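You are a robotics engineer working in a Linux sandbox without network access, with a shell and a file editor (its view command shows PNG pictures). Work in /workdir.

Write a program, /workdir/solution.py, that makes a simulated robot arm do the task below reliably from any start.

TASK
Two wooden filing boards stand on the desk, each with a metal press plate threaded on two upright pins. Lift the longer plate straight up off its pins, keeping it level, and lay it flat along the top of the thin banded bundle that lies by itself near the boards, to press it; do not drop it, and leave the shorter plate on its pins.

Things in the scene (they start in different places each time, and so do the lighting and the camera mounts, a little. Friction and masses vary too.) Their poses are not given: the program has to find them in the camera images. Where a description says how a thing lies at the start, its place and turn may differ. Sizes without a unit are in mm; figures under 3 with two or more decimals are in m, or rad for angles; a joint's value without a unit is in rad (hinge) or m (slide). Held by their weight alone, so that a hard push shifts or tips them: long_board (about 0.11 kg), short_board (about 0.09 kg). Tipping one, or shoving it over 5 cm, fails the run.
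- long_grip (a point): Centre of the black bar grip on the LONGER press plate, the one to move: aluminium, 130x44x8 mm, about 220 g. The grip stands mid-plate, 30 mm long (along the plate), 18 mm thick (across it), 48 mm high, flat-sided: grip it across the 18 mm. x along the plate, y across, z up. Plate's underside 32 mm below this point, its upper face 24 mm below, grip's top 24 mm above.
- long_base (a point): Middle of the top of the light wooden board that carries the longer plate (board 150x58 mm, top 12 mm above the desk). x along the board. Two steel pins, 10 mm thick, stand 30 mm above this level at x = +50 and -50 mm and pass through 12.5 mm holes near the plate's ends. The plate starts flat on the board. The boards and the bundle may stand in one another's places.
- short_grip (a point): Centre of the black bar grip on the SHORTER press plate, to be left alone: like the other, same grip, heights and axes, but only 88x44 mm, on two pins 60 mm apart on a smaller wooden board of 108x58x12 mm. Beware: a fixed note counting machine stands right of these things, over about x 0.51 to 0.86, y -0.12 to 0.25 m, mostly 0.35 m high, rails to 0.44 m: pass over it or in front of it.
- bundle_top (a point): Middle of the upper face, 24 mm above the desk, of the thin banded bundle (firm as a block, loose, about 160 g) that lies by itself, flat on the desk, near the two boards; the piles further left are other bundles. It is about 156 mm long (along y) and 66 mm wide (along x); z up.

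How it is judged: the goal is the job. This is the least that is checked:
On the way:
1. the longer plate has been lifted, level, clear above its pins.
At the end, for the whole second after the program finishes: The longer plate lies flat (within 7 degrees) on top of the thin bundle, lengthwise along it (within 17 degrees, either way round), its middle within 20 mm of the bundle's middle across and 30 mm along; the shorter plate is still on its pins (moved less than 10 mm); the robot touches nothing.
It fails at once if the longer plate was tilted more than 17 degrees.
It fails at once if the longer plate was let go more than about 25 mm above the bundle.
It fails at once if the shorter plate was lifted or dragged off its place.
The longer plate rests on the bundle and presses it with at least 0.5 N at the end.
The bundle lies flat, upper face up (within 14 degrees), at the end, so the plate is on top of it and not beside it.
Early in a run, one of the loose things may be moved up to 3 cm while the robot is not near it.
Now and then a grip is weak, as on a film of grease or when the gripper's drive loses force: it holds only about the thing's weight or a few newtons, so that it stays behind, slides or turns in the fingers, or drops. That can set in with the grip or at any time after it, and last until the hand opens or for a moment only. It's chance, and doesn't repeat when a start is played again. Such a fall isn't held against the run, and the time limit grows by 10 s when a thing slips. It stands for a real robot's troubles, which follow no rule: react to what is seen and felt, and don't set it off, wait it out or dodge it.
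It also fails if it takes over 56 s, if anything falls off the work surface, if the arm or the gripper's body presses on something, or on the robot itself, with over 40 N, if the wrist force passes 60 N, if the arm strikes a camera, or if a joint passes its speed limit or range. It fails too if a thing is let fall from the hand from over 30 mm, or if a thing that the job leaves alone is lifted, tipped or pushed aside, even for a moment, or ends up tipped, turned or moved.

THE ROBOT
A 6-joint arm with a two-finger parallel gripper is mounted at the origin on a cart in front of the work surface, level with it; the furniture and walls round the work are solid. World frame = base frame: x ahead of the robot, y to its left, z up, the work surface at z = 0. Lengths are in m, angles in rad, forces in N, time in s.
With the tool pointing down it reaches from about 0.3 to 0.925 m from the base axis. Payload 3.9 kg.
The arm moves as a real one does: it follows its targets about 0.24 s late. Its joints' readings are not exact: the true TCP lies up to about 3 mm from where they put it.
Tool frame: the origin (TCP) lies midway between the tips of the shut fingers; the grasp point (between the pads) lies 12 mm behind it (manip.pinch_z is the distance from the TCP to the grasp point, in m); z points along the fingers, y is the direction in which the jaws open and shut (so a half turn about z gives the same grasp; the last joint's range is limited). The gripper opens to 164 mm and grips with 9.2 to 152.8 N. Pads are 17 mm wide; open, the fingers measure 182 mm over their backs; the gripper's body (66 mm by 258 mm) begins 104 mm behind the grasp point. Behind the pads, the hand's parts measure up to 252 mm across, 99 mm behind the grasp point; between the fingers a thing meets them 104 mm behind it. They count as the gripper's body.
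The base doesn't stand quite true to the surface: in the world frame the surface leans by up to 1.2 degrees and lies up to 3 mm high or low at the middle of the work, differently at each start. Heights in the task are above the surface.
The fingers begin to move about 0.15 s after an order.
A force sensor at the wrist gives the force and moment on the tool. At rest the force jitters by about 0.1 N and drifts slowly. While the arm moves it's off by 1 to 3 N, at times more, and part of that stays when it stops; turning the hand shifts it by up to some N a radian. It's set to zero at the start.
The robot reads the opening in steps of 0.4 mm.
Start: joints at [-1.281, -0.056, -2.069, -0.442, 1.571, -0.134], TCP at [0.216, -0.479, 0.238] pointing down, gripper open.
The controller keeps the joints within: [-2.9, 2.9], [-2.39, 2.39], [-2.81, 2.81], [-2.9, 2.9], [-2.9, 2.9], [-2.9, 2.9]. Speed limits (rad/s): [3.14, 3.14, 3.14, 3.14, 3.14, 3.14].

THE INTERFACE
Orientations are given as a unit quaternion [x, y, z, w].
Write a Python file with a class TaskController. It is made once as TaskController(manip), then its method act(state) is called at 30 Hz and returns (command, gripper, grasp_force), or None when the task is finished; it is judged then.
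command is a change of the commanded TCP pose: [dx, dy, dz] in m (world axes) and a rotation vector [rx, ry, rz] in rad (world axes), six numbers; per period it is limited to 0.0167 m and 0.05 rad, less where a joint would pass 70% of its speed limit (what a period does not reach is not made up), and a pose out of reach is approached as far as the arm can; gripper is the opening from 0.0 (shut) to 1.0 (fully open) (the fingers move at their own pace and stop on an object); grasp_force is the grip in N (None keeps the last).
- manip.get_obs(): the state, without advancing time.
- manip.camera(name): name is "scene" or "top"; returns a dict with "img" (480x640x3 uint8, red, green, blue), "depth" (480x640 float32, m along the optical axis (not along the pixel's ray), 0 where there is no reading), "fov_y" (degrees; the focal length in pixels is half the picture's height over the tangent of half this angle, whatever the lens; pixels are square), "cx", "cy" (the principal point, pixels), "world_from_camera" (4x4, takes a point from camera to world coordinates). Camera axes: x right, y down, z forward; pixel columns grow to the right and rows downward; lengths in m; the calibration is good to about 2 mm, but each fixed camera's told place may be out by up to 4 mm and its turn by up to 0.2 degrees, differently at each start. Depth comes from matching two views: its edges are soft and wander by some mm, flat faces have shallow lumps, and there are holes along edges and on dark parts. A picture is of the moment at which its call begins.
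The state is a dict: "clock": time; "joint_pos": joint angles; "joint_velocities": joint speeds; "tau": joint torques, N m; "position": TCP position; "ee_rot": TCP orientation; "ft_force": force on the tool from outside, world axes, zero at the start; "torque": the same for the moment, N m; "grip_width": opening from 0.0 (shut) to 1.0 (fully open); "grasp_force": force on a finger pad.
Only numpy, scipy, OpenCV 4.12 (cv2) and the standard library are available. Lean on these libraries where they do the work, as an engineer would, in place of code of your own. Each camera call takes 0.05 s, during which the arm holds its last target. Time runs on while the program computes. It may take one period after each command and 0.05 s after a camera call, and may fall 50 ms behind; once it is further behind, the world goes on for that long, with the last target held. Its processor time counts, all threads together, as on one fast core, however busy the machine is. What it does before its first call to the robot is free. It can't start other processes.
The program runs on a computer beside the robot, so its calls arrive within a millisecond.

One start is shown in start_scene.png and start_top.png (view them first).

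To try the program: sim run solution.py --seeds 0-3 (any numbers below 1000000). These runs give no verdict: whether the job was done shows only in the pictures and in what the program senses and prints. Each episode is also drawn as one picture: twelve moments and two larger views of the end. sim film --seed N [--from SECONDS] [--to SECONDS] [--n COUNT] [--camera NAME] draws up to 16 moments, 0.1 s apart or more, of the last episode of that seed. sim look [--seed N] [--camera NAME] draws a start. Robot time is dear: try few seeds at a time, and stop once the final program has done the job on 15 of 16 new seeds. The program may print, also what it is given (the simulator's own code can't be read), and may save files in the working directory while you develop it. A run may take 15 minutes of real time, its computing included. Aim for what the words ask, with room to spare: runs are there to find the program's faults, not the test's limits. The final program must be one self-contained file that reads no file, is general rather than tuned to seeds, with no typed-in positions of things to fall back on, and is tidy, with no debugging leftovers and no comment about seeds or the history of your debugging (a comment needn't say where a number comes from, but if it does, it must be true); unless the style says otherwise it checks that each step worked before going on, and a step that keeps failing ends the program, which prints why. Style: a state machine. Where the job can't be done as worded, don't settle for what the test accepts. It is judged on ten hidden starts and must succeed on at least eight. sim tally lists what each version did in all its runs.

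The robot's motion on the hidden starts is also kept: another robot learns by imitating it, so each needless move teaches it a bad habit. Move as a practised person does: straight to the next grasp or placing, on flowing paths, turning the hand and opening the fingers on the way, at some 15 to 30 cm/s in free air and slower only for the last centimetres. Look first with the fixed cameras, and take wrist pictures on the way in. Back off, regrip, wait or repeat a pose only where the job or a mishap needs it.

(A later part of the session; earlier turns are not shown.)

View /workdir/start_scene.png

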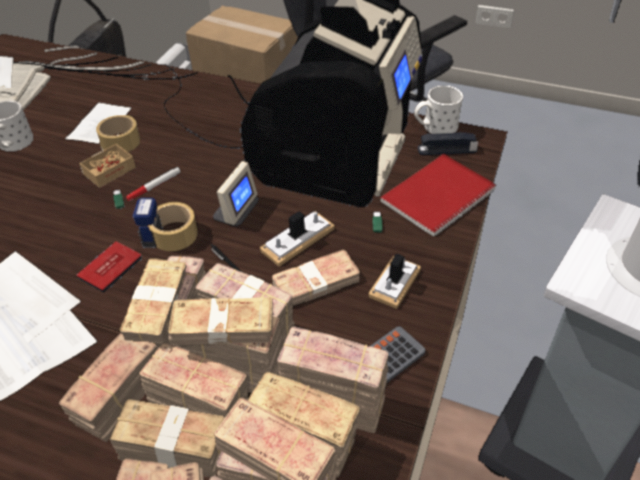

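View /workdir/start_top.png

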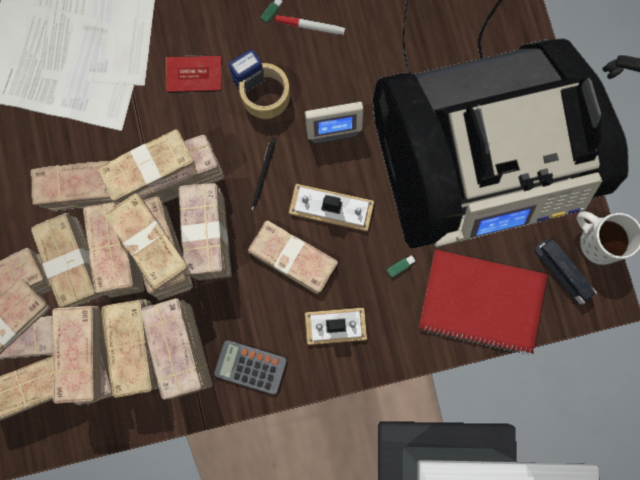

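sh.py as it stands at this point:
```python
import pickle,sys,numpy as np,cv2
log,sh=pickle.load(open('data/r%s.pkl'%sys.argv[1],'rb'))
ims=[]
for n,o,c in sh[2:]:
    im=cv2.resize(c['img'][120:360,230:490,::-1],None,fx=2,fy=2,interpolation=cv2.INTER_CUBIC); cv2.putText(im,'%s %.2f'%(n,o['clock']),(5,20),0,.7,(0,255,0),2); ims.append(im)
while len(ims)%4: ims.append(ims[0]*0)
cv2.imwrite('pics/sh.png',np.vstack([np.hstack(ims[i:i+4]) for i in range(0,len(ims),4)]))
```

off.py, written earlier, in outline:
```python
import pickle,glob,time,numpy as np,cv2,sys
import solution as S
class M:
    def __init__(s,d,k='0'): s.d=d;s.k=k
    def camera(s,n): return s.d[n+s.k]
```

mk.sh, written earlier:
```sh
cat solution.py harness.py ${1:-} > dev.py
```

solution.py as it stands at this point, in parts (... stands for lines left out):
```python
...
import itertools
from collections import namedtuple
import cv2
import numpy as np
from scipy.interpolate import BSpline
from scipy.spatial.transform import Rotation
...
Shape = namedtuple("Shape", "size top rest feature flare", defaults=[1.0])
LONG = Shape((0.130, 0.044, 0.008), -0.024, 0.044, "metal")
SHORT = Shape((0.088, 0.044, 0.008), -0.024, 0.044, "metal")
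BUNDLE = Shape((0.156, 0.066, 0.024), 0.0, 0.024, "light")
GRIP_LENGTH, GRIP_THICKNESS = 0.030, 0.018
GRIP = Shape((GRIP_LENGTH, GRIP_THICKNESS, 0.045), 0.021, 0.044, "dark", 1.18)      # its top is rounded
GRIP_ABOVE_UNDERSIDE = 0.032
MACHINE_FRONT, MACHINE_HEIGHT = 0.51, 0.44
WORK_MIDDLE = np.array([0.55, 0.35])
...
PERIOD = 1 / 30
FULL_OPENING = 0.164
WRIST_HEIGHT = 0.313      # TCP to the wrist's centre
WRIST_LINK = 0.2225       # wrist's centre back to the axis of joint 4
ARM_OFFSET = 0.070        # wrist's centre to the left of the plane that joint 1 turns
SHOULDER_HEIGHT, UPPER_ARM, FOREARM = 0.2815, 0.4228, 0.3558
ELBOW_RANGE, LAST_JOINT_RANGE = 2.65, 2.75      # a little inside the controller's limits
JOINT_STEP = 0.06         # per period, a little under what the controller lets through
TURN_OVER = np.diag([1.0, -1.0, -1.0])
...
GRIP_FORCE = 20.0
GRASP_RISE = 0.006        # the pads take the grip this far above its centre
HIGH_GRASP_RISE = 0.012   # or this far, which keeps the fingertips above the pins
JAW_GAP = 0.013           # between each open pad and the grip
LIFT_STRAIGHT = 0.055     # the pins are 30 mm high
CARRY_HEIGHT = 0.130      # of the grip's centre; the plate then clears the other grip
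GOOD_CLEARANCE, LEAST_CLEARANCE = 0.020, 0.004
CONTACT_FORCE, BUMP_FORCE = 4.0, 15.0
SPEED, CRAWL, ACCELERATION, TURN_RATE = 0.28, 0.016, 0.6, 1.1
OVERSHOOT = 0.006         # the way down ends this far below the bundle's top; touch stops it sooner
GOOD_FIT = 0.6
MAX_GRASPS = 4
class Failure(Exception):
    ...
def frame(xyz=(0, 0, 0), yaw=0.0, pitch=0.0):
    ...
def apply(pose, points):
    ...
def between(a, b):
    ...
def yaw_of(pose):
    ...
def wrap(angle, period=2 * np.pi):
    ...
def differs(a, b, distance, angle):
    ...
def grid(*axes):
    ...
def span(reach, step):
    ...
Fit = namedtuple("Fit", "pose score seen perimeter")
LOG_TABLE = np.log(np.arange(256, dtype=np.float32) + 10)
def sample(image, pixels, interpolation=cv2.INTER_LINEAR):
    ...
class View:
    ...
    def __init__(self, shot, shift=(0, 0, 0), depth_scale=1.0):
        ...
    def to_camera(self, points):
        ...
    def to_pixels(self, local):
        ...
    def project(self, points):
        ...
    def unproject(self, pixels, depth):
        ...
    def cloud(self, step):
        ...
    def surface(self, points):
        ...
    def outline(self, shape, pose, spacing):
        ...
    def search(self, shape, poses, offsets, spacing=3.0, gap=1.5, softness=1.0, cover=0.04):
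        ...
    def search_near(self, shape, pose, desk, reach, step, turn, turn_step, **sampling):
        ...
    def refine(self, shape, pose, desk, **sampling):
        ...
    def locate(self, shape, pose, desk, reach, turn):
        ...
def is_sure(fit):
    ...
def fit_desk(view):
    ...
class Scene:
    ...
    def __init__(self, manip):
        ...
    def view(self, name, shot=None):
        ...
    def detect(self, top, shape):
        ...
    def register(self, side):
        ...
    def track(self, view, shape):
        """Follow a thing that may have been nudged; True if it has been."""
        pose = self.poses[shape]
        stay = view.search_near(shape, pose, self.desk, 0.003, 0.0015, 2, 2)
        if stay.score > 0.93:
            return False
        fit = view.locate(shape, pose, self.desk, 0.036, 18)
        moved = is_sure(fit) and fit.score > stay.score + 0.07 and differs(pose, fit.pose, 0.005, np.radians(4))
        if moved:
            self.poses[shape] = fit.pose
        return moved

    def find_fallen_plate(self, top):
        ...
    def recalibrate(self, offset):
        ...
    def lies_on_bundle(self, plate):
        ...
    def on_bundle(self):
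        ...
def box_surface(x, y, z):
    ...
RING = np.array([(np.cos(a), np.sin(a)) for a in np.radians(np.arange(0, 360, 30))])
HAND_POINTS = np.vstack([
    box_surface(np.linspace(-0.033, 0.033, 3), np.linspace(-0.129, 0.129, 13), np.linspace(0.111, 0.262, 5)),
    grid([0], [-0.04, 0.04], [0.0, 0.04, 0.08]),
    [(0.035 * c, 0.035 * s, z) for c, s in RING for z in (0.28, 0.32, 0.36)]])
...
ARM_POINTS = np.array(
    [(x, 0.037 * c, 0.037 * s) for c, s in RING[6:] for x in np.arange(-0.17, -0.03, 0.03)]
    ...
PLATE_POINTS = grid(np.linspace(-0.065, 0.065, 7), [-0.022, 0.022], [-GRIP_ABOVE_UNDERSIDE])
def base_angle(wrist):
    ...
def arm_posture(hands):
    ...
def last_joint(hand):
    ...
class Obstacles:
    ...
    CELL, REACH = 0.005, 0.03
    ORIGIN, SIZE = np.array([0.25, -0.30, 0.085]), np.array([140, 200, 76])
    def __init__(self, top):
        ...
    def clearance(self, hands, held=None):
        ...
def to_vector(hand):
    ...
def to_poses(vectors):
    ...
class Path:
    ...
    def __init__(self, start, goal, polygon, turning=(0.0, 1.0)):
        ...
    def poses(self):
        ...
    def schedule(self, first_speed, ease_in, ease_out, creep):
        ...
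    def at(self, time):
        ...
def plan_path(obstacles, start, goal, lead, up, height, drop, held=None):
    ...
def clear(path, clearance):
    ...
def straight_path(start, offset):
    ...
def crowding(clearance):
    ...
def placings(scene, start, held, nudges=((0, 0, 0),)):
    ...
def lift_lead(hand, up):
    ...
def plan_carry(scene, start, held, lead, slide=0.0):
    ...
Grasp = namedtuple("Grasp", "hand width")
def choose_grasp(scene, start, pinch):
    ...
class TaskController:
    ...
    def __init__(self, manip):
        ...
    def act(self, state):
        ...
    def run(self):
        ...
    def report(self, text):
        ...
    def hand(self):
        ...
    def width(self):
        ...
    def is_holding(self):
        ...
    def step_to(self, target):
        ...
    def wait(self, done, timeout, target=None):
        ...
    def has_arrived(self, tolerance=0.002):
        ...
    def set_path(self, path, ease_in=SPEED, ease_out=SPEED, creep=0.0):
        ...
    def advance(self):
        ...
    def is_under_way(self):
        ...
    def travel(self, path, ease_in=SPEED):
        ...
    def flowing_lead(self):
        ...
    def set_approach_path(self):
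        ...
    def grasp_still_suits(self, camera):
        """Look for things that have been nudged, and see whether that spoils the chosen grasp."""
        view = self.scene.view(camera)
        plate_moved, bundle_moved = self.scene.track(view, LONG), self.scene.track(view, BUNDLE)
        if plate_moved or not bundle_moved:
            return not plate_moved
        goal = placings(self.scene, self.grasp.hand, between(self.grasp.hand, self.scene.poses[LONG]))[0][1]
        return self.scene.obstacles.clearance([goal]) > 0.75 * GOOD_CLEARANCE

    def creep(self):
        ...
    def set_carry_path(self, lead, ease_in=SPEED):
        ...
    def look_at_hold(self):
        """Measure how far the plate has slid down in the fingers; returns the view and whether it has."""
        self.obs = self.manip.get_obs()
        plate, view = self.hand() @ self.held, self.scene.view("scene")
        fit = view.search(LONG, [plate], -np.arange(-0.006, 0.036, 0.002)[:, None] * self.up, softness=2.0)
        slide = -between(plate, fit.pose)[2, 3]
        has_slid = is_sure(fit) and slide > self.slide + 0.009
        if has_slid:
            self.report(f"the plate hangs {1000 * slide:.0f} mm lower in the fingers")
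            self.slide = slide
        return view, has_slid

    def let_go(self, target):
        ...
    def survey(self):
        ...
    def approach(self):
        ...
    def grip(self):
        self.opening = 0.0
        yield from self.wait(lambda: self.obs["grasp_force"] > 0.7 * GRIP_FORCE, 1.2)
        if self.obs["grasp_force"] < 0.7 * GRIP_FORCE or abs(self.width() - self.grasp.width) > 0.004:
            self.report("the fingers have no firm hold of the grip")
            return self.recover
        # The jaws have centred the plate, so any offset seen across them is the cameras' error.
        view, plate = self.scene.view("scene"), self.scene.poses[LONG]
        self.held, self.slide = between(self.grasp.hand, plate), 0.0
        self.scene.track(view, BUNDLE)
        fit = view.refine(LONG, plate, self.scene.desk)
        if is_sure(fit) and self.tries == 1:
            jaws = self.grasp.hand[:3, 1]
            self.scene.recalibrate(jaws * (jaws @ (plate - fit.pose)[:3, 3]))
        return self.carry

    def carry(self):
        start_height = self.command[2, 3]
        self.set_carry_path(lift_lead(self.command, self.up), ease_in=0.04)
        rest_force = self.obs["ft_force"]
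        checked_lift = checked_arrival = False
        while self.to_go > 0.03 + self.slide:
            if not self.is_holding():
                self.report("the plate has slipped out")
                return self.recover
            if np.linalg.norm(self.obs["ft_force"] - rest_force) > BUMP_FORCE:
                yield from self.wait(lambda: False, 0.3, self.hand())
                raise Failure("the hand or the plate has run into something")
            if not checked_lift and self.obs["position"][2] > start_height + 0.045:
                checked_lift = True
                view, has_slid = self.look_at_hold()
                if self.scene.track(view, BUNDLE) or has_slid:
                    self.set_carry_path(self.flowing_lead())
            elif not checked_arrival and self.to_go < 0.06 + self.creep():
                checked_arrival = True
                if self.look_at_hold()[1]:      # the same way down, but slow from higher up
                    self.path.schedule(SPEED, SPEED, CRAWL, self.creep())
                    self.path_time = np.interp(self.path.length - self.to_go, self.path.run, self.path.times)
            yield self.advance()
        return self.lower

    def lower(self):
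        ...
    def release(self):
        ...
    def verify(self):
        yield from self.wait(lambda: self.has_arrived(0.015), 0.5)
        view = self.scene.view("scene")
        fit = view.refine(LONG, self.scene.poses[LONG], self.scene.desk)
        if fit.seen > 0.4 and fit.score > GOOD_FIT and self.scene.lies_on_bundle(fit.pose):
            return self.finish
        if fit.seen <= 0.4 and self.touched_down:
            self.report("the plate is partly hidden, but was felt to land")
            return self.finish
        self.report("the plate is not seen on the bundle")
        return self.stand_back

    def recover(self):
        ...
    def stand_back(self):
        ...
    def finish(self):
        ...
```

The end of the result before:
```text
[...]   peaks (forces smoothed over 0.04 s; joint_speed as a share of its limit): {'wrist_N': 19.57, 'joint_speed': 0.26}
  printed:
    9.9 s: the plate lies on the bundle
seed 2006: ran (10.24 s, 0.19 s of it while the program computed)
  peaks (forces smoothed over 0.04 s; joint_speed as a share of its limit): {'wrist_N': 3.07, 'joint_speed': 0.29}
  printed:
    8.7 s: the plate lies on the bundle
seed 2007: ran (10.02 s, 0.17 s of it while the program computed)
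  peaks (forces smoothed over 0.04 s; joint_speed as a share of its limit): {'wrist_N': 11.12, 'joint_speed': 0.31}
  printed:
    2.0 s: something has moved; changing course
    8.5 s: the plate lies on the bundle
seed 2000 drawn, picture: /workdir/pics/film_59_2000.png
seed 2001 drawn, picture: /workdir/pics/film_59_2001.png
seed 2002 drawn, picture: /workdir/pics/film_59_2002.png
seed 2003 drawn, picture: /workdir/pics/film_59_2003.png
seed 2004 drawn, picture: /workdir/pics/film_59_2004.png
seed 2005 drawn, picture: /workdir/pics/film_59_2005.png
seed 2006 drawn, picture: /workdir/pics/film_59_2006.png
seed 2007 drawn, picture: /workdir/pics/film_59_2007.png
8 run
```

```bash
cd /workdir; sim run solution.py --seeds 2008-2015 | grep -v printed; python3 - <<'E'
import cv2,glob,numpy as np
for k,r in enumerate((range(2000,2008),range(2008,2016))):
    ims=[]
    for s in r:
        im=cv2.imread(sorted(glob.glob('pics/film_*_%d.png'%s))[-1])[675:]
        a=im[60:400,170:430]; b=im[110:330,790:1050]
        t=cv2.resize(np.vstack([a,b]),None,fx=1.7,fy=1.5,interpolation=cv2.INTER_CUBIC); cv2.putText(t,str(s),(5,25),0,.8,(0,255,0),2); ims.append(t)
    cv2.imwrite('pics/end%d.png'%k,np.vstack([np.hstack(ims[:4]),np.hstack(ims[4:])]))
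E
```

View /workdir/pics/end0.png

View /workdir/pics/end1.png

```text
seed 2008: ran (10.48 s, 0.2 s of it while the program computed)
  peaks (forces smoothed over 0.04 s; joint_speed as a share of its limit): {'wrist_N': 9.03, 'joint_speed': 0.36}
    8.9 s: the plate lies on the bundle
seed 2009: ran (11.31 s, 0.23 s of it while the program computed)
  peaks (forces smoothed over 0.04 s; joint_speed as a share of its limit): {'wrist_N': 14.81, 'joint_speed': 0.26}
    9.8 s: the plate lies on the bundle
seed 2010: ran (10.14 s, 0.23 s of it while the program computed)
  peaks (forces smoothed over 0.04 s; joint_speed as a share of its limit): {'wrist_N': 16.0, 'joint_speed': 0.3}
    8.6 s: the plate lies on the bundle
seed 2011: ran (11.33 s, 0.22 s of it while the program computed)
  peaks (forces smoothed over 0.04 s; joint_speed as a share of its limit): {'wrist_N': 15.96, 'joint_speed': 0.35}
    9.8 s: the plate lies on the bundle
seed 2012: ran (10.32 s, 0.17 s of it while the program computed)
  peaks (forces smoothed over 0.04 s; joint_speed as a share of its limit): {'wrist_N': 10.32, 'joint_speed': 0.35}
    8.8 s: the plate lies on the bundle
seed 2013: ran (10.79 s, 0.21 s of it while the program computed)
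  peaks (forces smoothed over 0.04 s; joint_speed as a share of its limit): {'wrist_N': 12.19, 'joint_speed': 0.41}
    9.2 s: the plate lies on the bundle
seed 2014: ran (10.05 s, 0.17 s of it while the program computed)
  peaks (forces smoothed over 0.04 s; joint_speed as a share of its limit): {'wrist_N': 19.36, 'joint_speed': 0.26}
    8.5 s: the plate lies on the bundle
seed 2015: ran (11.27 s, 0.18 s of it while the program computed)
  peaks (forces smoothed over 0.04 s; joint_speed as a share of its limit): {'wrist_N': 18.49, 'joint_speed': 0.27}
    9.7 s: the plate lies on the bundle
seed 2008 drawn, picture: /workdir/pics/film_67_2008.png
seed 2009 drawn, picture: /workdir/pics/film_67_2009.png
seed 2010 drawn, picture: /workdir/pics/film_67_2010.png
seed 2011 drawn, picture: /workdir/pics/film_67_2011.png
seed 2012 drawn, picture: /workdir/pics/film_67_2012.png
seed 2013 drawn, picture: /workdir/pics/film_67_2013.png
seed 2014 drawn, picture: /workdir/pics/film_67_2014.png
seed 2015 drawn, picture: /workdir/pics/film_67_2015.png
8 run
```

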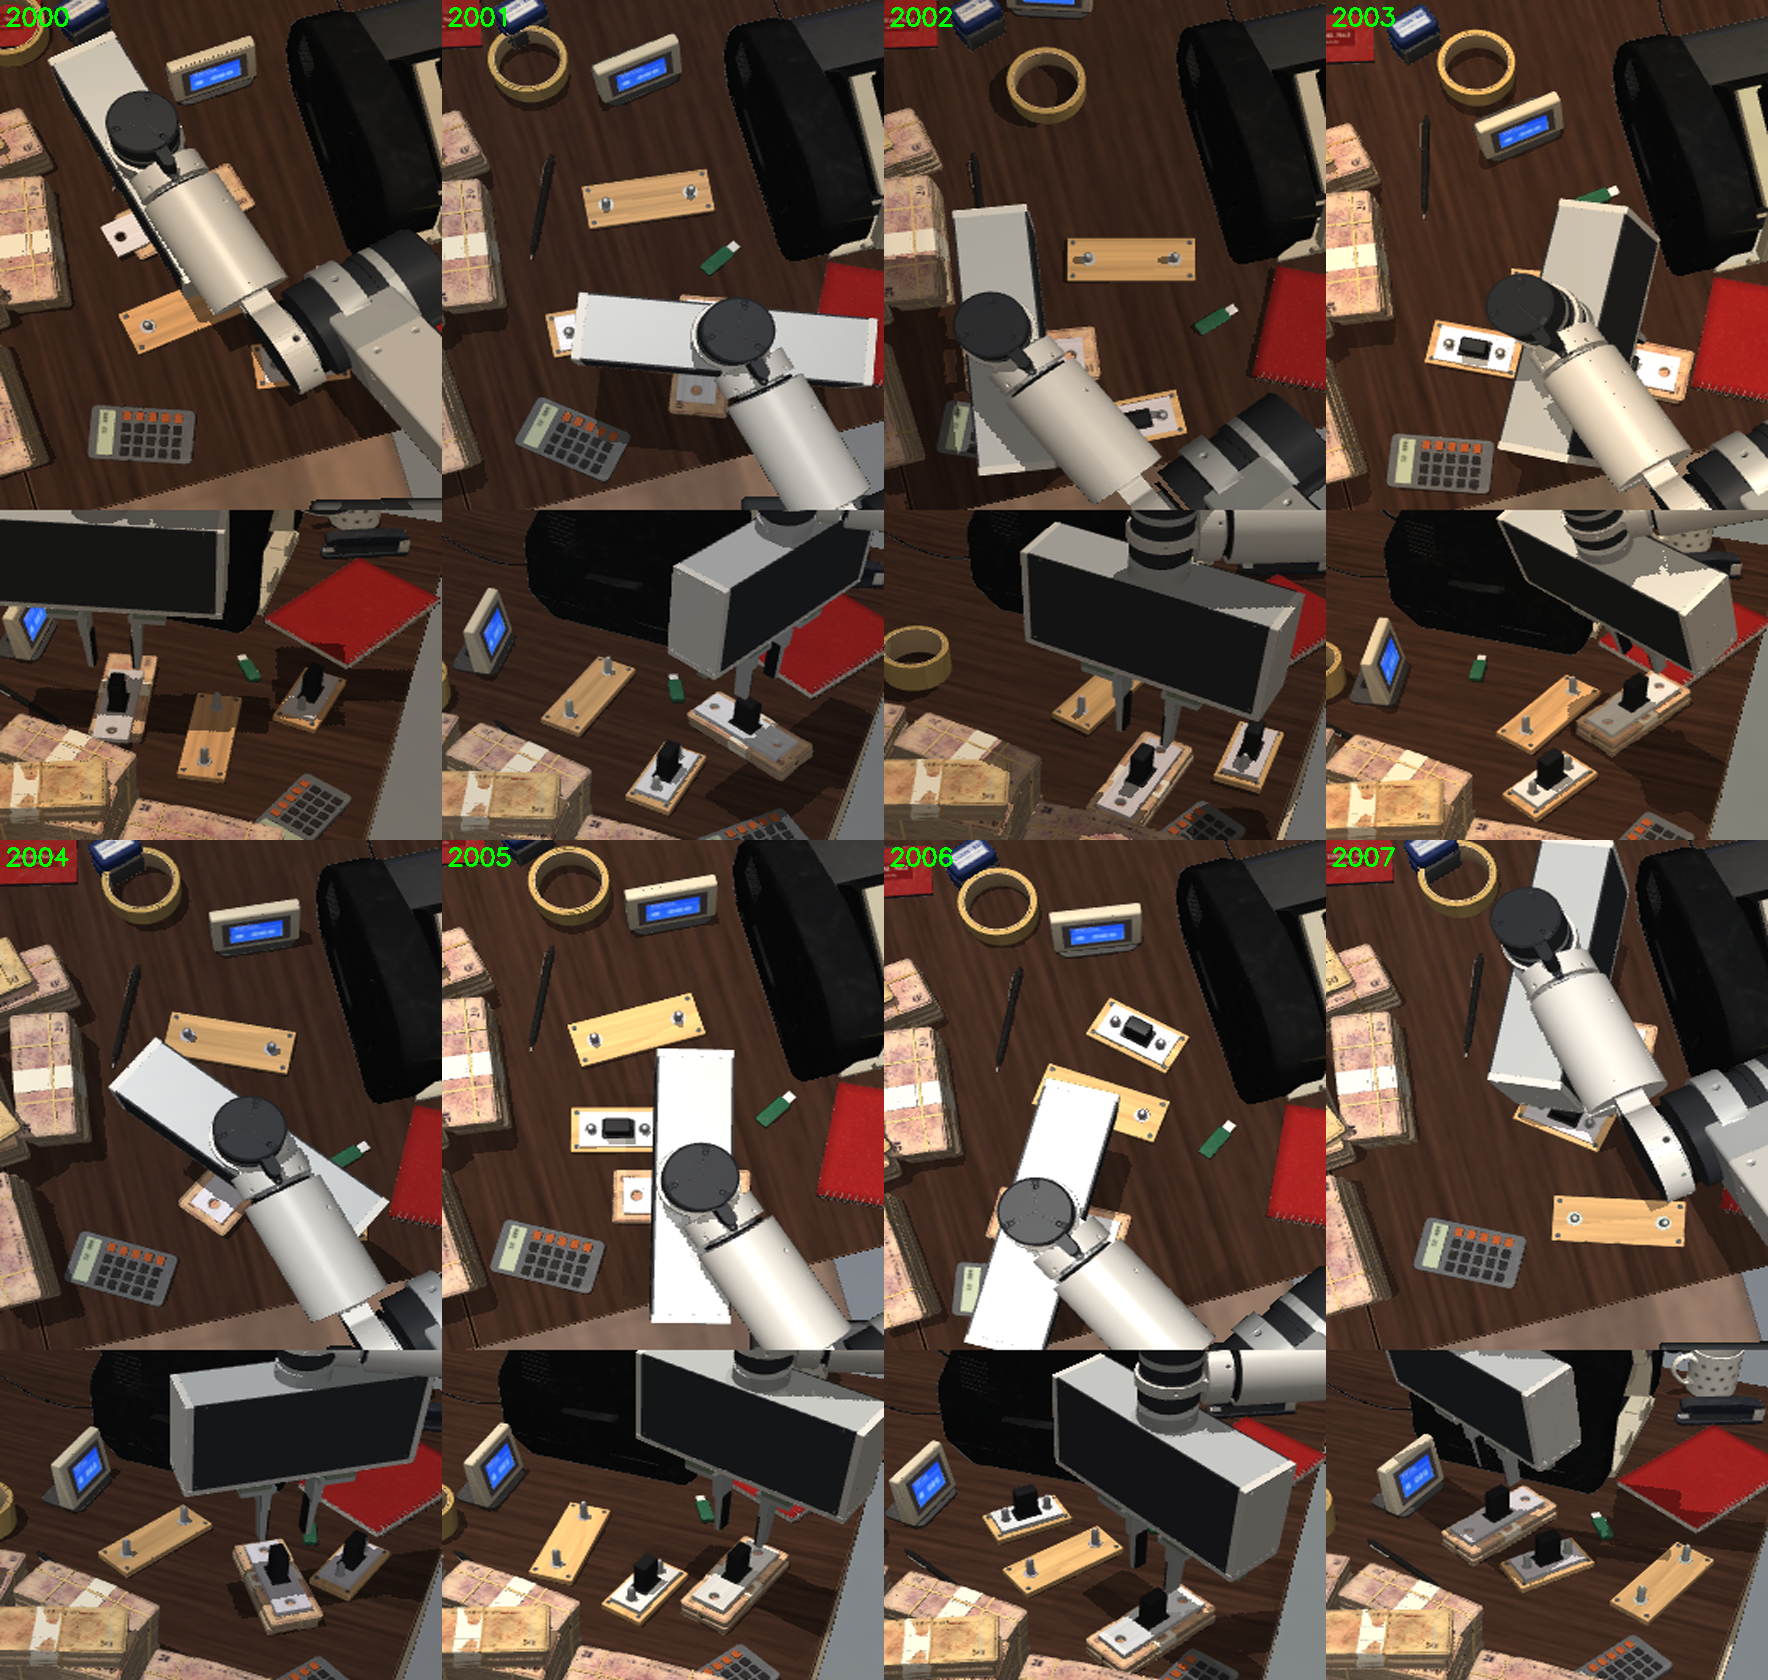

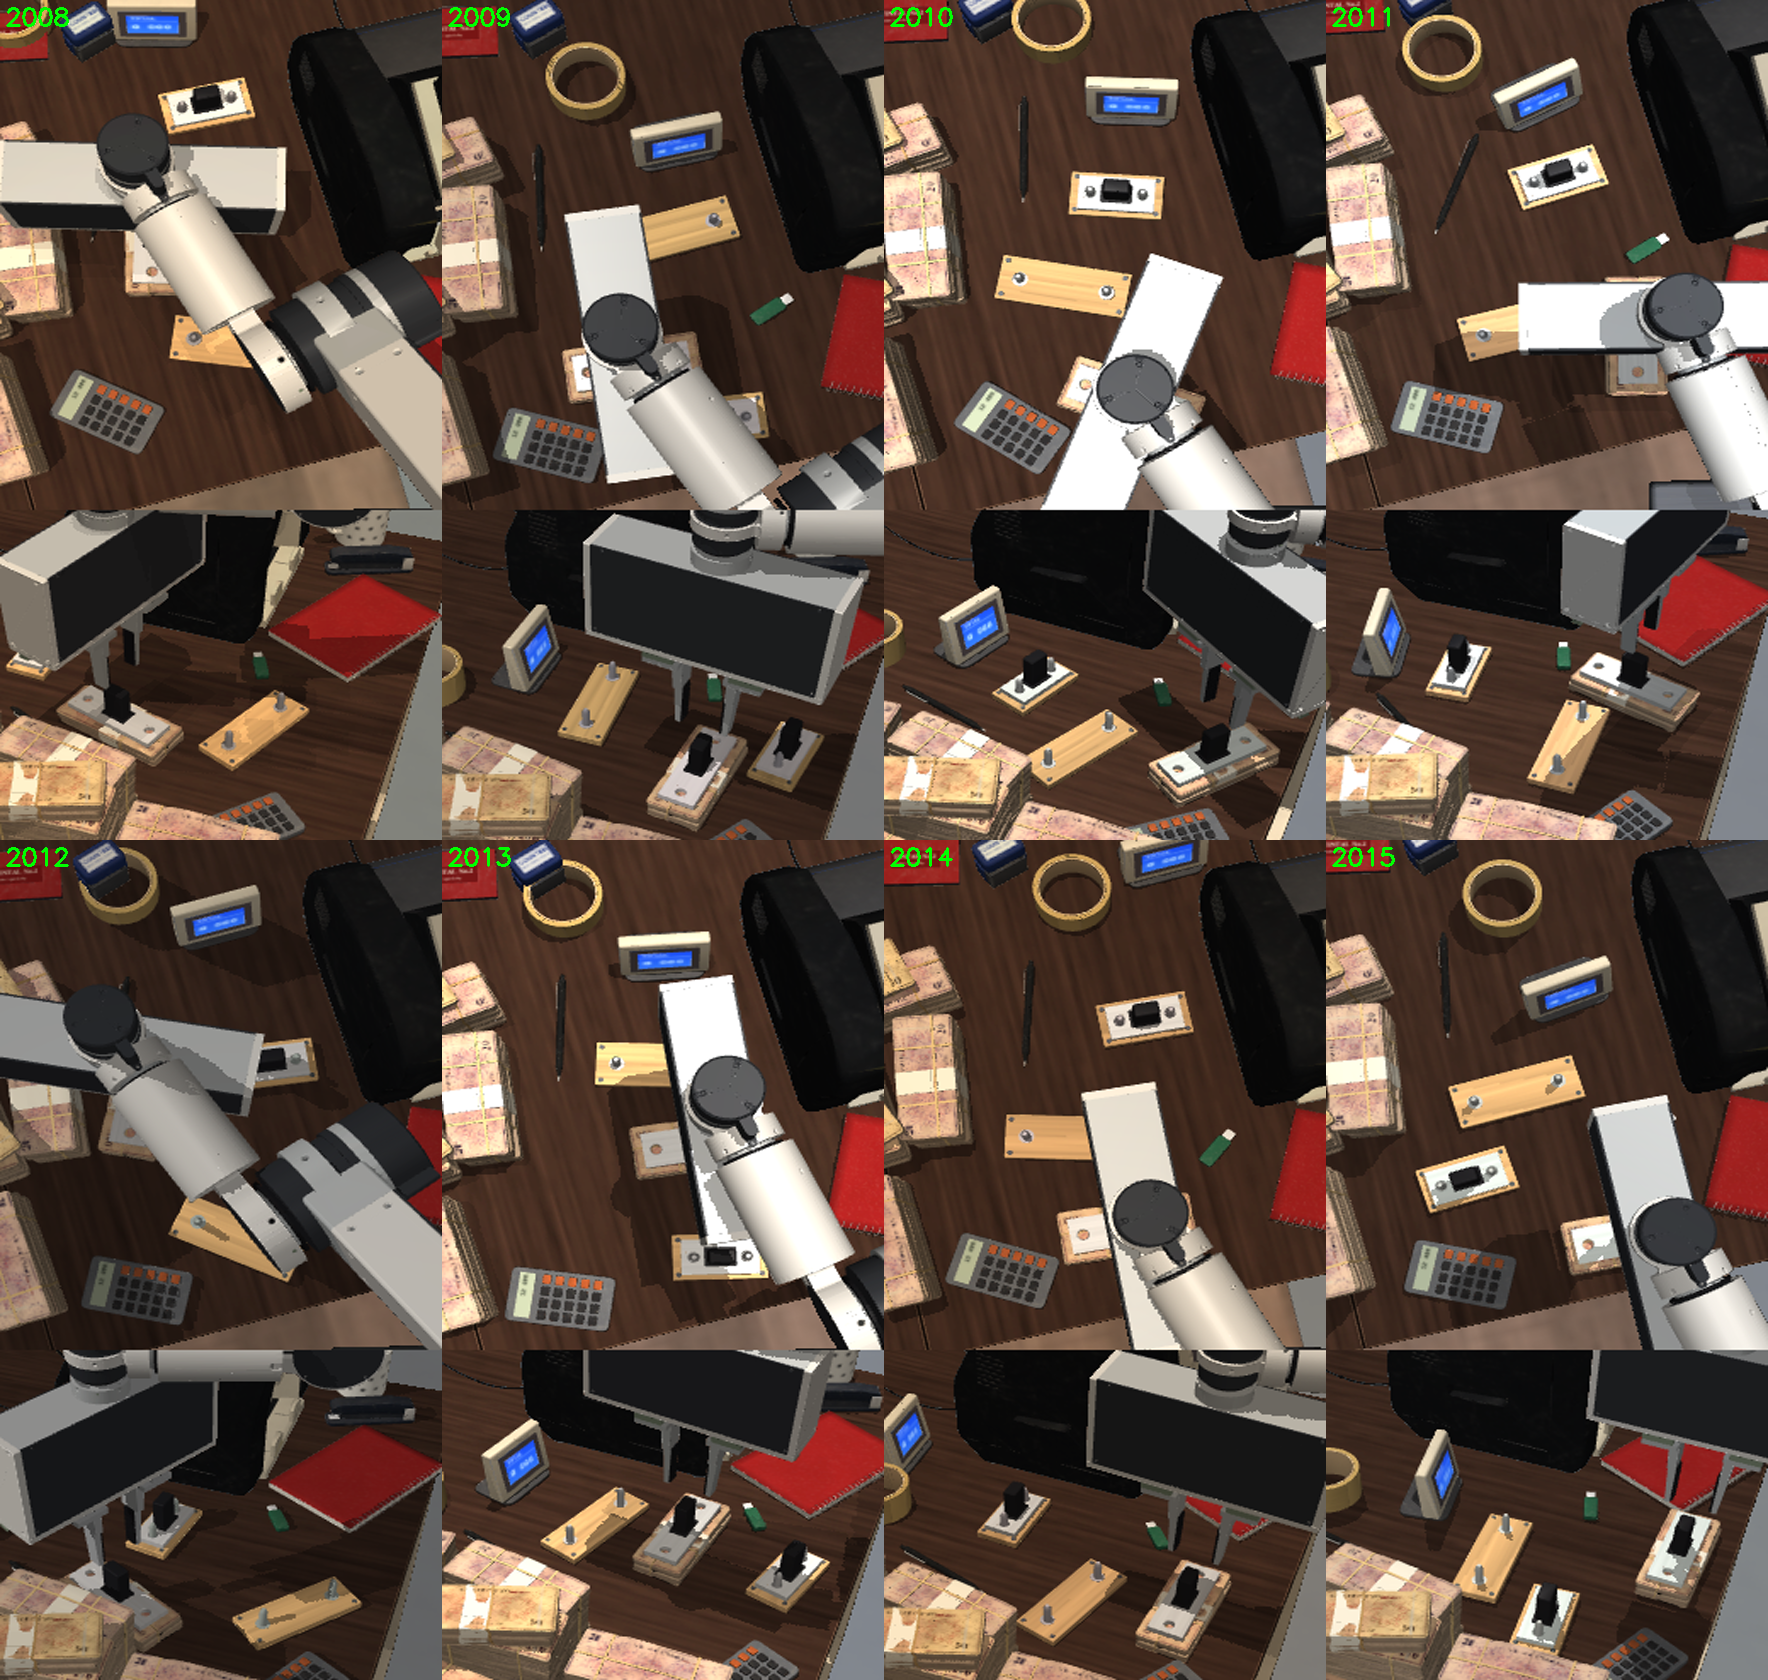

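```bash
cd /workdir; sim film --seed 2006 --from 6.5 --to 8.7 --n 12; sh mk.sh; sim run dev.py --seeds 2000,2006,2001 | grep -v drawn | tee out.txt; python3 sh.py $(grep -m1 -o "id [0-9]*" out.txt | cut -c4-)
```

View /workdir/pics/sh.png

```text
picture: /workdir/pics/part_1_2006.png
seed 2000: ran (11.08 s, 0.15 s of it while the program computed)
  peaks (forces smoothed over 0.04 s; joint_speed as a share of its limit): {'wrist_N': 11.56, 'joint_speed': 0.27}
  printed:
       moved 0.156 [ 12.  -12.5   0.2] 0.0
       grasp w 0.018 [0.468 0.375 0.039 1.99  0.014 0.01 ] clr 0.030
       recal [-1.6 -0.7  0. ]
       inhand 0.90 0.90 [-0. -0. -2.] tilt 0
       inhand 0.89 0.90 [-0.  0. -2.] tilt 0
       touched True dz 0.2 clr 0.030
       onbundle [-2.2 -2.   0. ] -0.7
    9.4 s: the plate lies on the bundle
       id 324419 survey@0.0 approach@0.0 grip@5.7 carry@6.1 lower@7.6 release@8.6 verify@9.4 finish@9.4
       peak {'release': 14} q3 -2.53 end err [ 0.2 -0.6 -1.5]
seed 2006: ran (10.29 s, 0.19 s of it while the program computed)
  peaks (forces smoothed over 0.04 s; joint_speed as a share of its limit): {'wrist_N': 17.48, 'joint_speed': 0.29}
  printed:
       moved 0.156 [-15.  -15.5  -0. ] -0.0
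       grasp w 0.018 [ 0.541  0.347  0.039  1.199  0.001 -0.008] clr 0.030
       recal [-1.7  0.7 -0. ]
       inhand 0.91 0.81 [-0. -0. -4.] tilt 0
       inhand 0.94 0.90 [-0.  0. -4.] tilt 0
       touched True dz 1.7 clr 0.030
       onbundle [ 0.5 -2.1  0. ] -0.6
    8.7 s: the plate lies on the bundle
       id 335968 survey@0.0 approach@0.0 grip@4.9 carry@5.3 lower@6.9 release@7.8 verify@8.7 finish@8.7
       peak {'release': 21} q3 -2.51 end err [ 0.1 -0.7 -1.7]
seed 2001: ran (12.24 s, 0.17 s of it while the program computed)
  peaks (forces smoothed over 0.04 s; joint_speed as a share of its limit): {'wrist_N': 15.8, 'joint_speed': 0.34}
  printed:
       moved 0.156 [ 7.5 15.  -0.2] 0.0
       grasp w 0.018 [0.618 0.347 0.037 1.733 0.014 0.005] clr 0.025
       recal [ 1.5  0.2 -0. ]
       inhand 0.87 0.87 [-0. -0. -4.] tilt 0
       inhand 0.63 0.93 [ -0.   0. -10.] tilt 0
    8.1 s: the plate hangs 10 mm lower in the fingers
       touched True dz 2.4 clr 0.030
       onbundle [-4.9 -5.4 -0. ] -0.7
    10.6 s: the plate lies on the bundle
       id 346671 survey@0.0 approach@0.0 grip@5.8 carry@6.2 lower@8.3 release@9.7 verify@10.6 finish@10.6
       peak {'approach': 5, 'release': 19} q3 -2.51 end err [ 0.3 -0.9 -1.6]
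3 run
```

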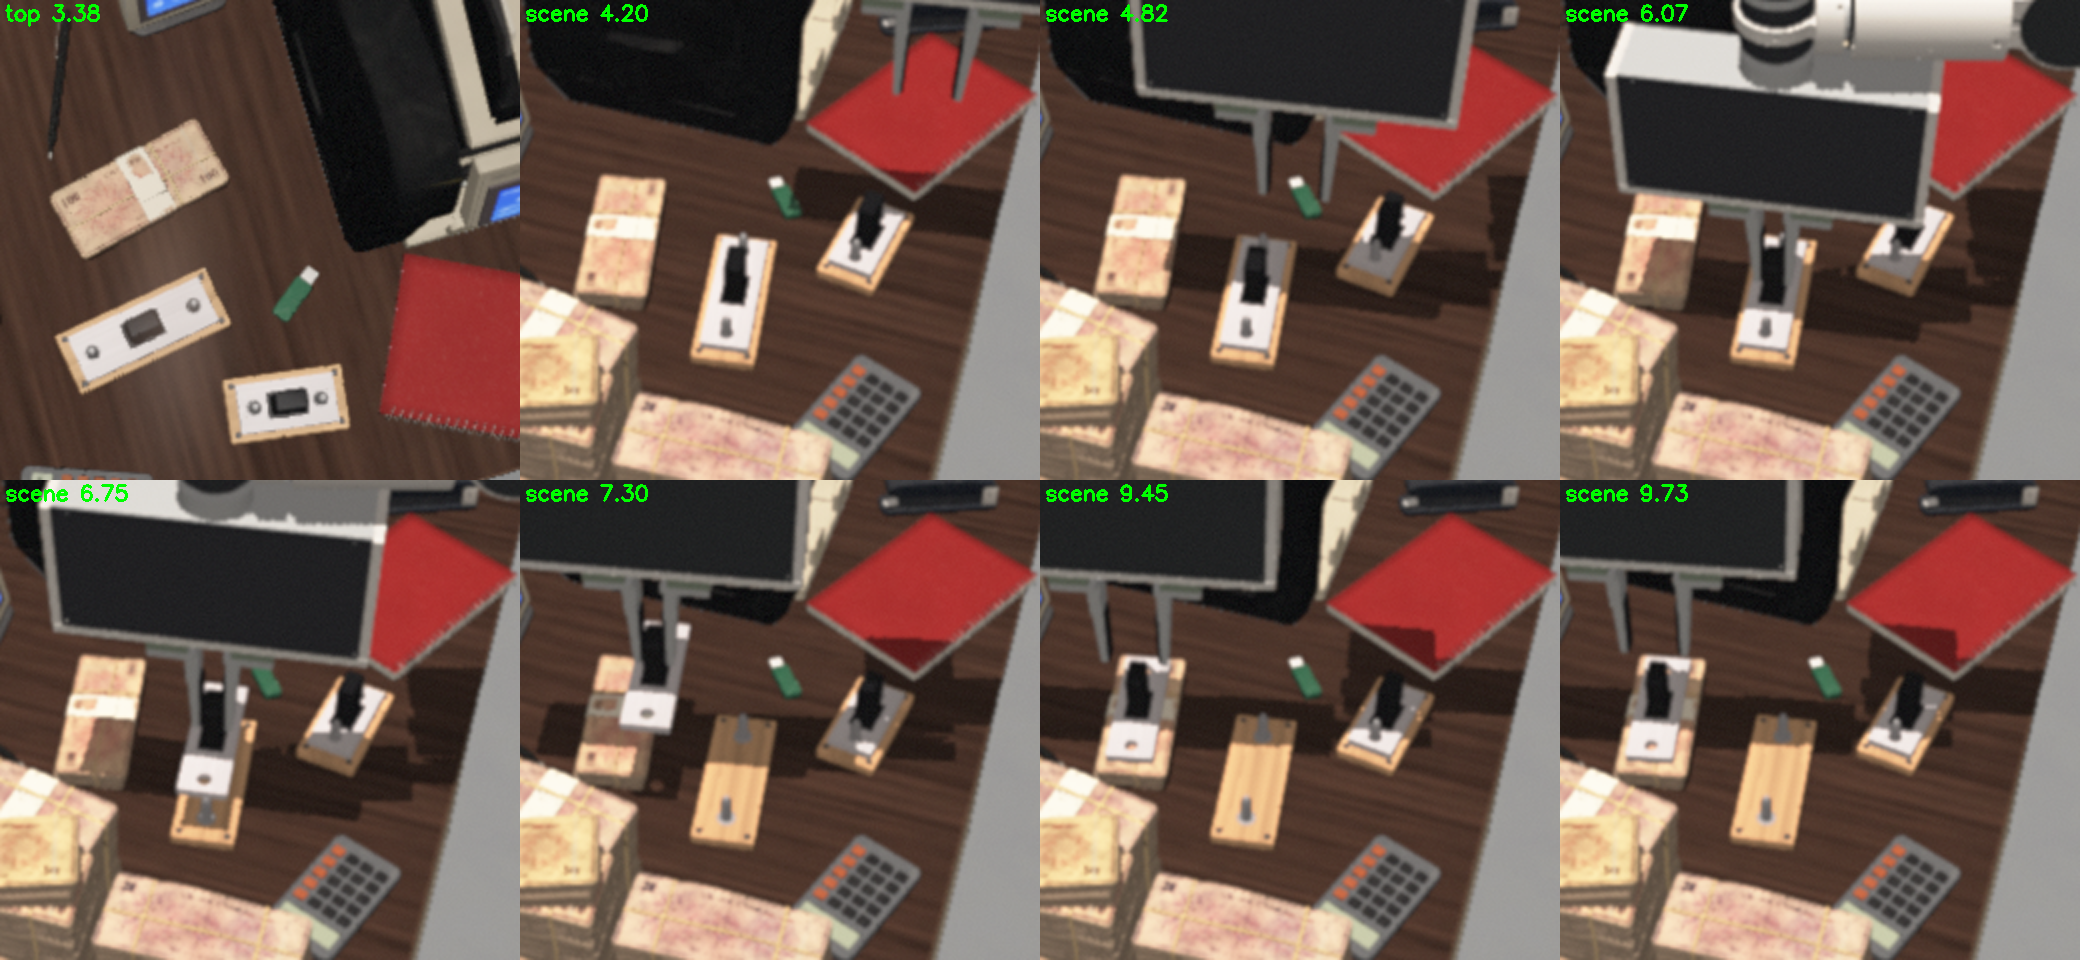

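```bash
cd /workdir; cat > tr.py <<'E'
import pickle,glob,numpy as np, solution as S
from off import M
np.set_printoptions(precision=0,suppress=True,linewidth=200)
for f in sorted(glob.glob('data/r*.pkl')):
    log,sh=pickle.load(open(f,'rb')); sc=S.Scene(M({'top0':sh[0][2],'scene0':sh[1][2]})); o=[]
    for n,ob,c in sh[2:7]:
        v=sc.view(n,c); p=sc.poses[S.BUNDLE]
        stay=v.search_near(S.BUNDLE,p,sc.desk,.003,.0015,2,2); fit=v.locate(S.BUNDLE,p,sc.desk,.036,18)
        d=S.between(p,fit.pose)[:2,3]*1e3; m=sc.track(v,S.BUNDLE)
        o.append('%s%.2f/%.2f>%.2f/%.2f%s%s'%(n[0],stay.score,stay.seen,fit.score,fit.seen,('(%3.0f,%3.0f)'%tuple(d)) if np.hypot(*d)>6 else ' '*9,'*' if m else ' '))
    print(f[6:-4],*o)
E
OMP_NUM_THREADS=1 python3 tr.py
```

View /workdir/pics/part_1_2006.png

```text
281292 t0.16/1.00>0.95/1.00( -8, 16)* s0.81/1.00>0.80/1.00           s0.72/0.83>0.71/0.81           s0.73/0.58>0.71/0.57           s0.75/0.54>0.76/0.52          
293548 t0.02/1.00>0.95/1.00( 17, 17)* s0.86/1.00>0.84/1.00           s0.86/1.00>0.86/1.00           s0.86/0.70>0.90/0.71(-15, -1)  s0.84/0.89>0.89/0.85(-15, -0) 
296250 t0.93/1.00>0.92/1.00           s0.81/1.00>0.81/1.00           s0.40/0.94>0.79/1.00(-20, 14)* s0.85/0.47>0.83/0.49           s0.85/0.53>0.84/0.55          
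302489 t0.09/1.00>0.96/1.00( 10, 13)* s0.86/1.00>0.85/1.00           s0.85/1.00>0.83/1.00           s0.86/1.00>0.84/1.00           s0.86/1.00>0.85/1.00          
303397 t0.95/1.00>0.95/1.00           s0.91/1.00>0.89/1.00           s0.90/1.00>0.89/1.00           s0.59/1.00>0.89/1.00( 23,  1)* s0.90/1.00>0.89/1.00          
306548 t0.98/1.00>0.98/1.00           s0.22/1.00>0.96/1.00(-22, 13)* s0.96/1.00>0.96/1.00           s0.96/1.00>0.96/1.00           s0.96/1.00>0.96/1.00          
309011 t0.98/1.00>0.98/1.00           s0.77/0.89>0.74/0.91           s0.78/0.89>0.76/0.90           s0.04/0.92>0.77/1.00(-10, 27)* s0.80/1.00>0.79/1.00          
312153 t0.05/1.00>0.95/1.00(-11,-20)* s0.79/1.00>0.76/1.00           s0.79/1.00>0.77/1.00           s0.79/1.00>0.76/1.00           s0.79/1.00>0.77/1.00          
312631 t0.93/1.00>0.93/1.00           s0.13/1.00>0.93/1.00( 17,-22)* s0.88/1.00>0.88/1.00           s0.84/1.00>0.82/1.00           s0.85/1.00>0.85/1.00          
312767 t0.23/1.00>0.96/1.00( -4,-17)* s0.82/1.00>0.80/1.00           s0.79/1.00>0.78/1.00           s0.80/1.00>0.78/1.00           s0.76/1.00>0.74/1.00          
315592 t0.97/1.00>0.96/1.00           s0.80/1.00>0.80/1.00           s0.15/1.00>0.86/1.00( 25, 18)* s0.86/1.00>0.86/1.00           s0.84/1.00>0.83/1.00          
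319148 t0.01/1.00>0.98/1.00(-10,-15)* s0.87/1.00>0.84/1.00           s0.87/1.00>0.83/1.00           s0.87/1.00>0.84/1.00           s0.87/1.00>0.84/1.00          
321082 t0.04/1.00>0.95/1.00(-17,-25)* s0.84/1.00>0.83/1.00           s0.90/0.96>0.89/0.97           s0.88/0.96>0.88/0.97           s0.86/0.99>0.85/0.99          
322386 t0.91/1.00>0.90/1.00           s0.90/1.00>0.88/1.00           s0.11/0.89>0.82/0.87(  0,-22)* s0.91/0.68>0.91/0.69           s0.87/0.74>0.88/0.74          
323569 t0.49/1.00>0.96/1.00(-14, -7)* s0.82/1.00>0.81/1.00           s0.82/1.00>0.79/1.00           s0.82/1.00>0.80/1.00           s0.83/1.00>0.81/1.00          
324419 t0.60/1.00>0.95/1.00(-17, -5)* s0.83/0.94>0.82/0.94           s0.84/0.94>0.82/0.93           s0.82/0.69>0.86/0.70( 33, -1)  s0.82/0.95>0.80/0.94          
327227 t0.97/1.00>0.97/1.00           s-0.08/1.00>0.91/1.00( 12, 22)* s0.90/1.00>0.90/1.00           s0.90/1.00>0.89/1.00           s0.90/1.00>0.90/1.00          
328627 t0.96/1.00>0.96/1.00           s0.38/1.00>0.81/1.00( -8, 13)* s0.81/1.00>0.78/1.00           s0.77/0.69>0.74/0.74           s0.78/0.62>0.76/0.65          
328650 t0.19/1.00>0.92/1.00(  2,-23)* s0.93/1.00>0.92/1.00           s0.93/1.00>0.92/1.00           s0.93/1.00>0.92/1.00           s0.93/1.00>0.92/1.00          
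330003 t0.04/1.00>0.96/1.00( 12,-16)* s0.89/1.00>0.88/1.00           s0.89/1.00>0.88/1.00           s0.73/0.64>0.72/0.66           s0.86/0.85>0.86/0.83          
335968 t0.13/1.00>0.95/1.00(-19, 10)* s0.81/0.91>0.81/0.91           s0.80/0.92>0.80/0.92           s0.80/0.91>0.79/0.92           s0.81/0.92>0.79/0.91          
337726 t0.96/1.00>0.96/1.00           s0.25/1.00>0.84/1.00( -2,-15)* s0.80/0.79>0.79/0.82           s0.84/0.12>0.78/0.18(  4, 24)  s0.70/0.41>0.79/0.32( 10,-21) 
342210 t0.95/1.00>0.95/1.00           s0.88/0.90>0.86/0.92           s0.09/1.00>0.87/1.00(-17,  9)* s0.87/1.00>0.86/1.00           s0.88/1.00>0.87/1.00          
343295 t0.20/1.00>0.93/1.00( -5, 22)* s0.92/1.00>0.91/1.00           s0.92/1.00>0.91/1.00           s0.90/0.69>0.92/0.68           s0.86/0.67>0.85/0.70          
343526 t0.22/1.00>0.95/1.00( -3,-23)* s0.80/1.00>0.78/1.00           s0.89/1.00>0.88/1.00           s0.86/0.85>0.85/0.85           s0.89/1.00>0.87/1.00          
346671 t0.19/1.00>0.98/1.00( -6,-16)* s0.90/1.00>0.91/1.00           s0.93/1.00>0.94/1.00           s0.91/1.00>0.91/1.00           s0.91/1.00>0.90/1.00          
357246 t0.01/1.00>0.96/1.00(-14,-13)* s0.87/1.00>0.87/1.00           s0.88/1.00>0.88/1.00           s0.84/1.00>0.84/1.00           s0.83/1.00>0.83/1.00          
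362032 t0.96/1.00>0.95/1.00           s0.07/1.00>0.91/1.00(-15,-19)* s0.92/1.00>0.91/1.00           s0.92/1.00>0.91/1.00           s0.92/1.00>0.91/1.00
```

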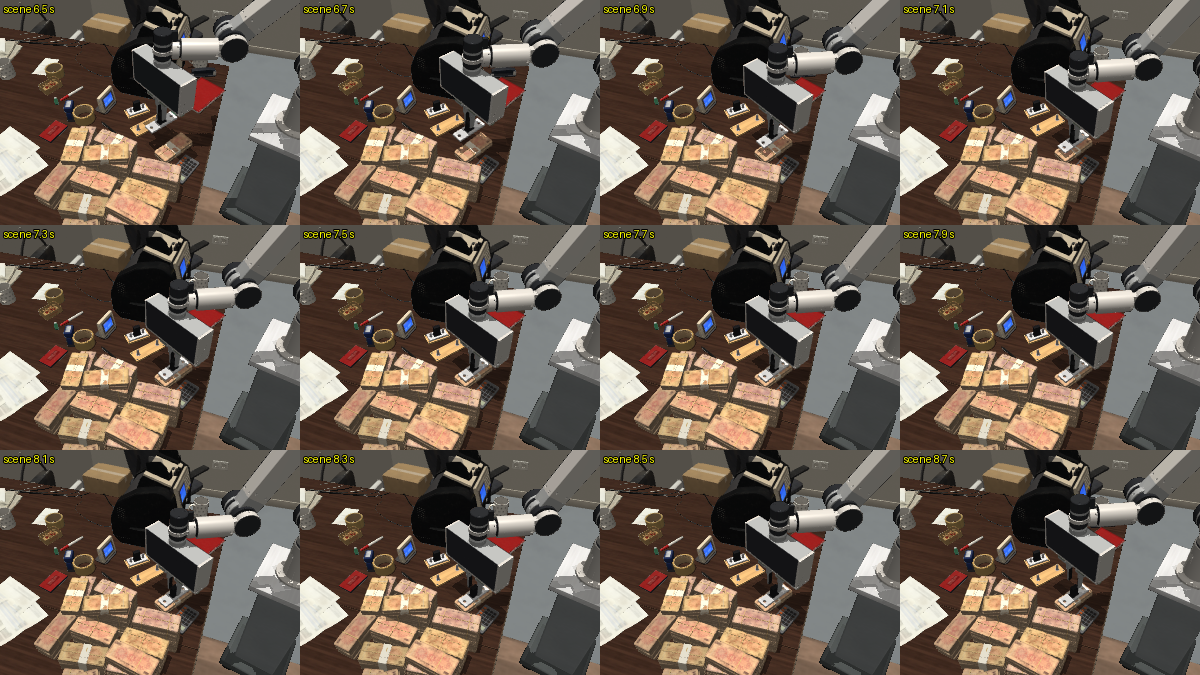

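```bash
cd /workdir; python3 - <<'E'
exec(open('ed.py').read())
rep('''        moved = is_sure(fit) and fit.score > stay.score + 0.07 and''','''        # A partly hidden outline fits almost as well further along, so the gain must be plain.
        moved = is_sure(fit) and fit.score > stay.score + 0.16 and''')
rep("if stay.score > 0.93:","if stay.score > 0.85:")
rep("has_slid = is_sure(fit) and slide >","has_slid = is_sure(fit) and fit.score > 0.75 and slide >")
rep('''                if self.look_at_hold()[1]:      # the same way down, but slow from higher up
''','''                view, has_slid = self.look_at_hold()
                if self.scene.track(view, BUNDLE):
                    self.set_carry_path(self.flowing_lead())
                elif has_slid:      # the same way down, but slow from higher up
''')
rep('''        fit = view.refine(LONG, self.scene.poses[LONG], self.scene.desk)
        if fit.seen > 0.4''','''        self.scene.track(view, BUNDLE)
        fit = view.refine(LONG, self.scene.poses[LONG], self.scene.desk)
        if fit.seen > 0.4''')
rep("if fit.seen <= 0.4 and self.touched_down:","if fit.seen <= 0.4 and self.touched_down and self.scene.lies_on_bundle(self.scene.poses[LONG]):")
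save()
E
cat > tr2.py <<'E'
import pickle,glob,numpy as np, solution as S
from off import M
np.set_printoptions(precision=0,suppress=True,linewidth=200)
for f in sorted(glob.glob('data/r*.pkl')):
    log,sh=pickle.load(open(f,'rb')); sc=S.Scene(M({'top0':sh[0][2],'scene0':sh[1][2]})); o=[];mv=[]
    for i,(n,ob,c) in enumerate(sh[2:]):
        v=sc.view(n,c); p=sc.poses[S.BUNDLE]
        stay=v.search_near(S.BUNDLE,p,sc.desk,.003,.0015,2,2); fit=v.locate(S.BUNDLE,p,sc.desk,.036,18)
        if sc.track(v,S.BUNDLE): mv.append(i)
        if i<3 and sc.track(v,S.LONG): mv.append('PLATE')
        if i>=5: o.append('%.2f%+.2f/%.1f'%(stay.score,fit.score-stay.score,fit.seen))
    print(f[6:-4],mv,*o)
E
OMP_NUM_THREADS=1 python3 tr2.py
```

```text
281292 [0, 6] 0.54+0.14/0.9 0.48+0.40/1.0 0.10+0.60/0.2 0.62+0.09/0.5 0.75+0.05/0.8 0.80+0.02/1.0 0.83+0.01/0.9
293548 [0] 0.86+0.01/0.8 0.91+0.01/1.0 0.91-0.00/1.0
296250 [2] 0.69+0.01/0.8 0.79-0.01/0.9 0.80-0.01/0.9
302489 [0] 0.70-0.04/0.9 0.86-0.02/1.0 0.97-0.00/1.0 0.85-0.00/0.7 0.84-0.00/0.7 0.79-0.02/0.8 0.83-0.02/0.9 0.83-0.03/0.9
303397 [3] 0.95-0.01/0.8 0.96-0.01/0.9 0.95-0.02/1.0
306548 [1] 0.96-0.00/1.0 0.93-0.00/1.0 0.95+0.00/1.0
309011 [3] 0.80-0.01/1.0 0.80-0.01/1.0 0.80-0.01/1.0 0.77-0.03/1.0 0.75-0.00/0.9 0.75-0.01/0.9
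312153 [0] 0.80-0.03/1.0 0.95-0.01/1.0 0.77+0.02/0.6 0.83+0.06/0.5 0.81-0.02/0.7 0.73-0.02/1.0 0.79-0.01/0.9
312631 [1] 0.93-0.01/1.0 0.85+0.06/1.0 0.92-0.03/0.8 0.93-0.01/1.0 0.93-0.01/1.0 0.90+0.02/1.0 0.92+0.00/1.0
312767 [0] 0.80-0.01/1.0 0.80-0.02/1.0 0.80-0.01/1.0
315592 [2] 0.89+0.00/0.9 0.95+0.00/1.0 0.95+0.00/1.0
319148 [0] 0.85-0.01/0.8 0.81-0.01/1.0 0.83-0.00/0.9
321082 [0] 0.85+0.00/1.0 0.89-0.01/0.9 0.86-0.02/0.9
322386 [2] 0.87-0.00/0.9 0.77+0.01/1.0 0.80+0.01/0.9
323569 [0] 0.76-0.01/0.8 0.80-0.02/0.9 0.79-0.02/0.9
324419 [0] 0.70+0.07/0.7 0.80+0.00/0.9 0.81-0.03/1.0
327227 [1] 0.92-0.01/0.9 0.85+0.00/0.9 0.82+0.01/1.0
328627 [1] 0.77-0.02/0.7 0.78-0.03/0.9 0.79-0.03/0.9
328650 [0] 0.93-0.01/1.0 0.90-0.03/0.9 0.88-0.01/0.9
330003 [0] 0.84-0.01/0.8 0.90-0.01/0.9 0.87-0.00/0.9
335968 [0] 0.75+0.02/0.9 0.67-0.03/0.8 0.73-0.03/0.8
337726 [1] 0.87-0.02/0.6 0.82-0.00/0.9 0.82-0.00/0.9
342210 [2] 0.88-0.01/1.0 0.80+0.01/0.9 0.85-0.03/0.9
343295 [0] 0.87-0.02/0.8 0.87+0.00/0.9 0.88-0.02/0.9
343526 [0] 0.85-0.02/1.0 0.76-0.01/1.0 0.76-0.01/1.0
346671 [0] 0.90-0.00/0.8 0.89+0.00/0.9 0.92+0.00/0.9
357246 [0] 0.77-0.01/1.0 0.87+0.00/1.0 0.84-0.01/0.8 0.88-0.01/1.0 0.81+0.00/0.8 0.85-0.01/1.0 0.86-0.01/1.0
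362032 [1] 0.91-0.00/0.8 0.87+0.00/0.9 0.80-0.00/1.0
```

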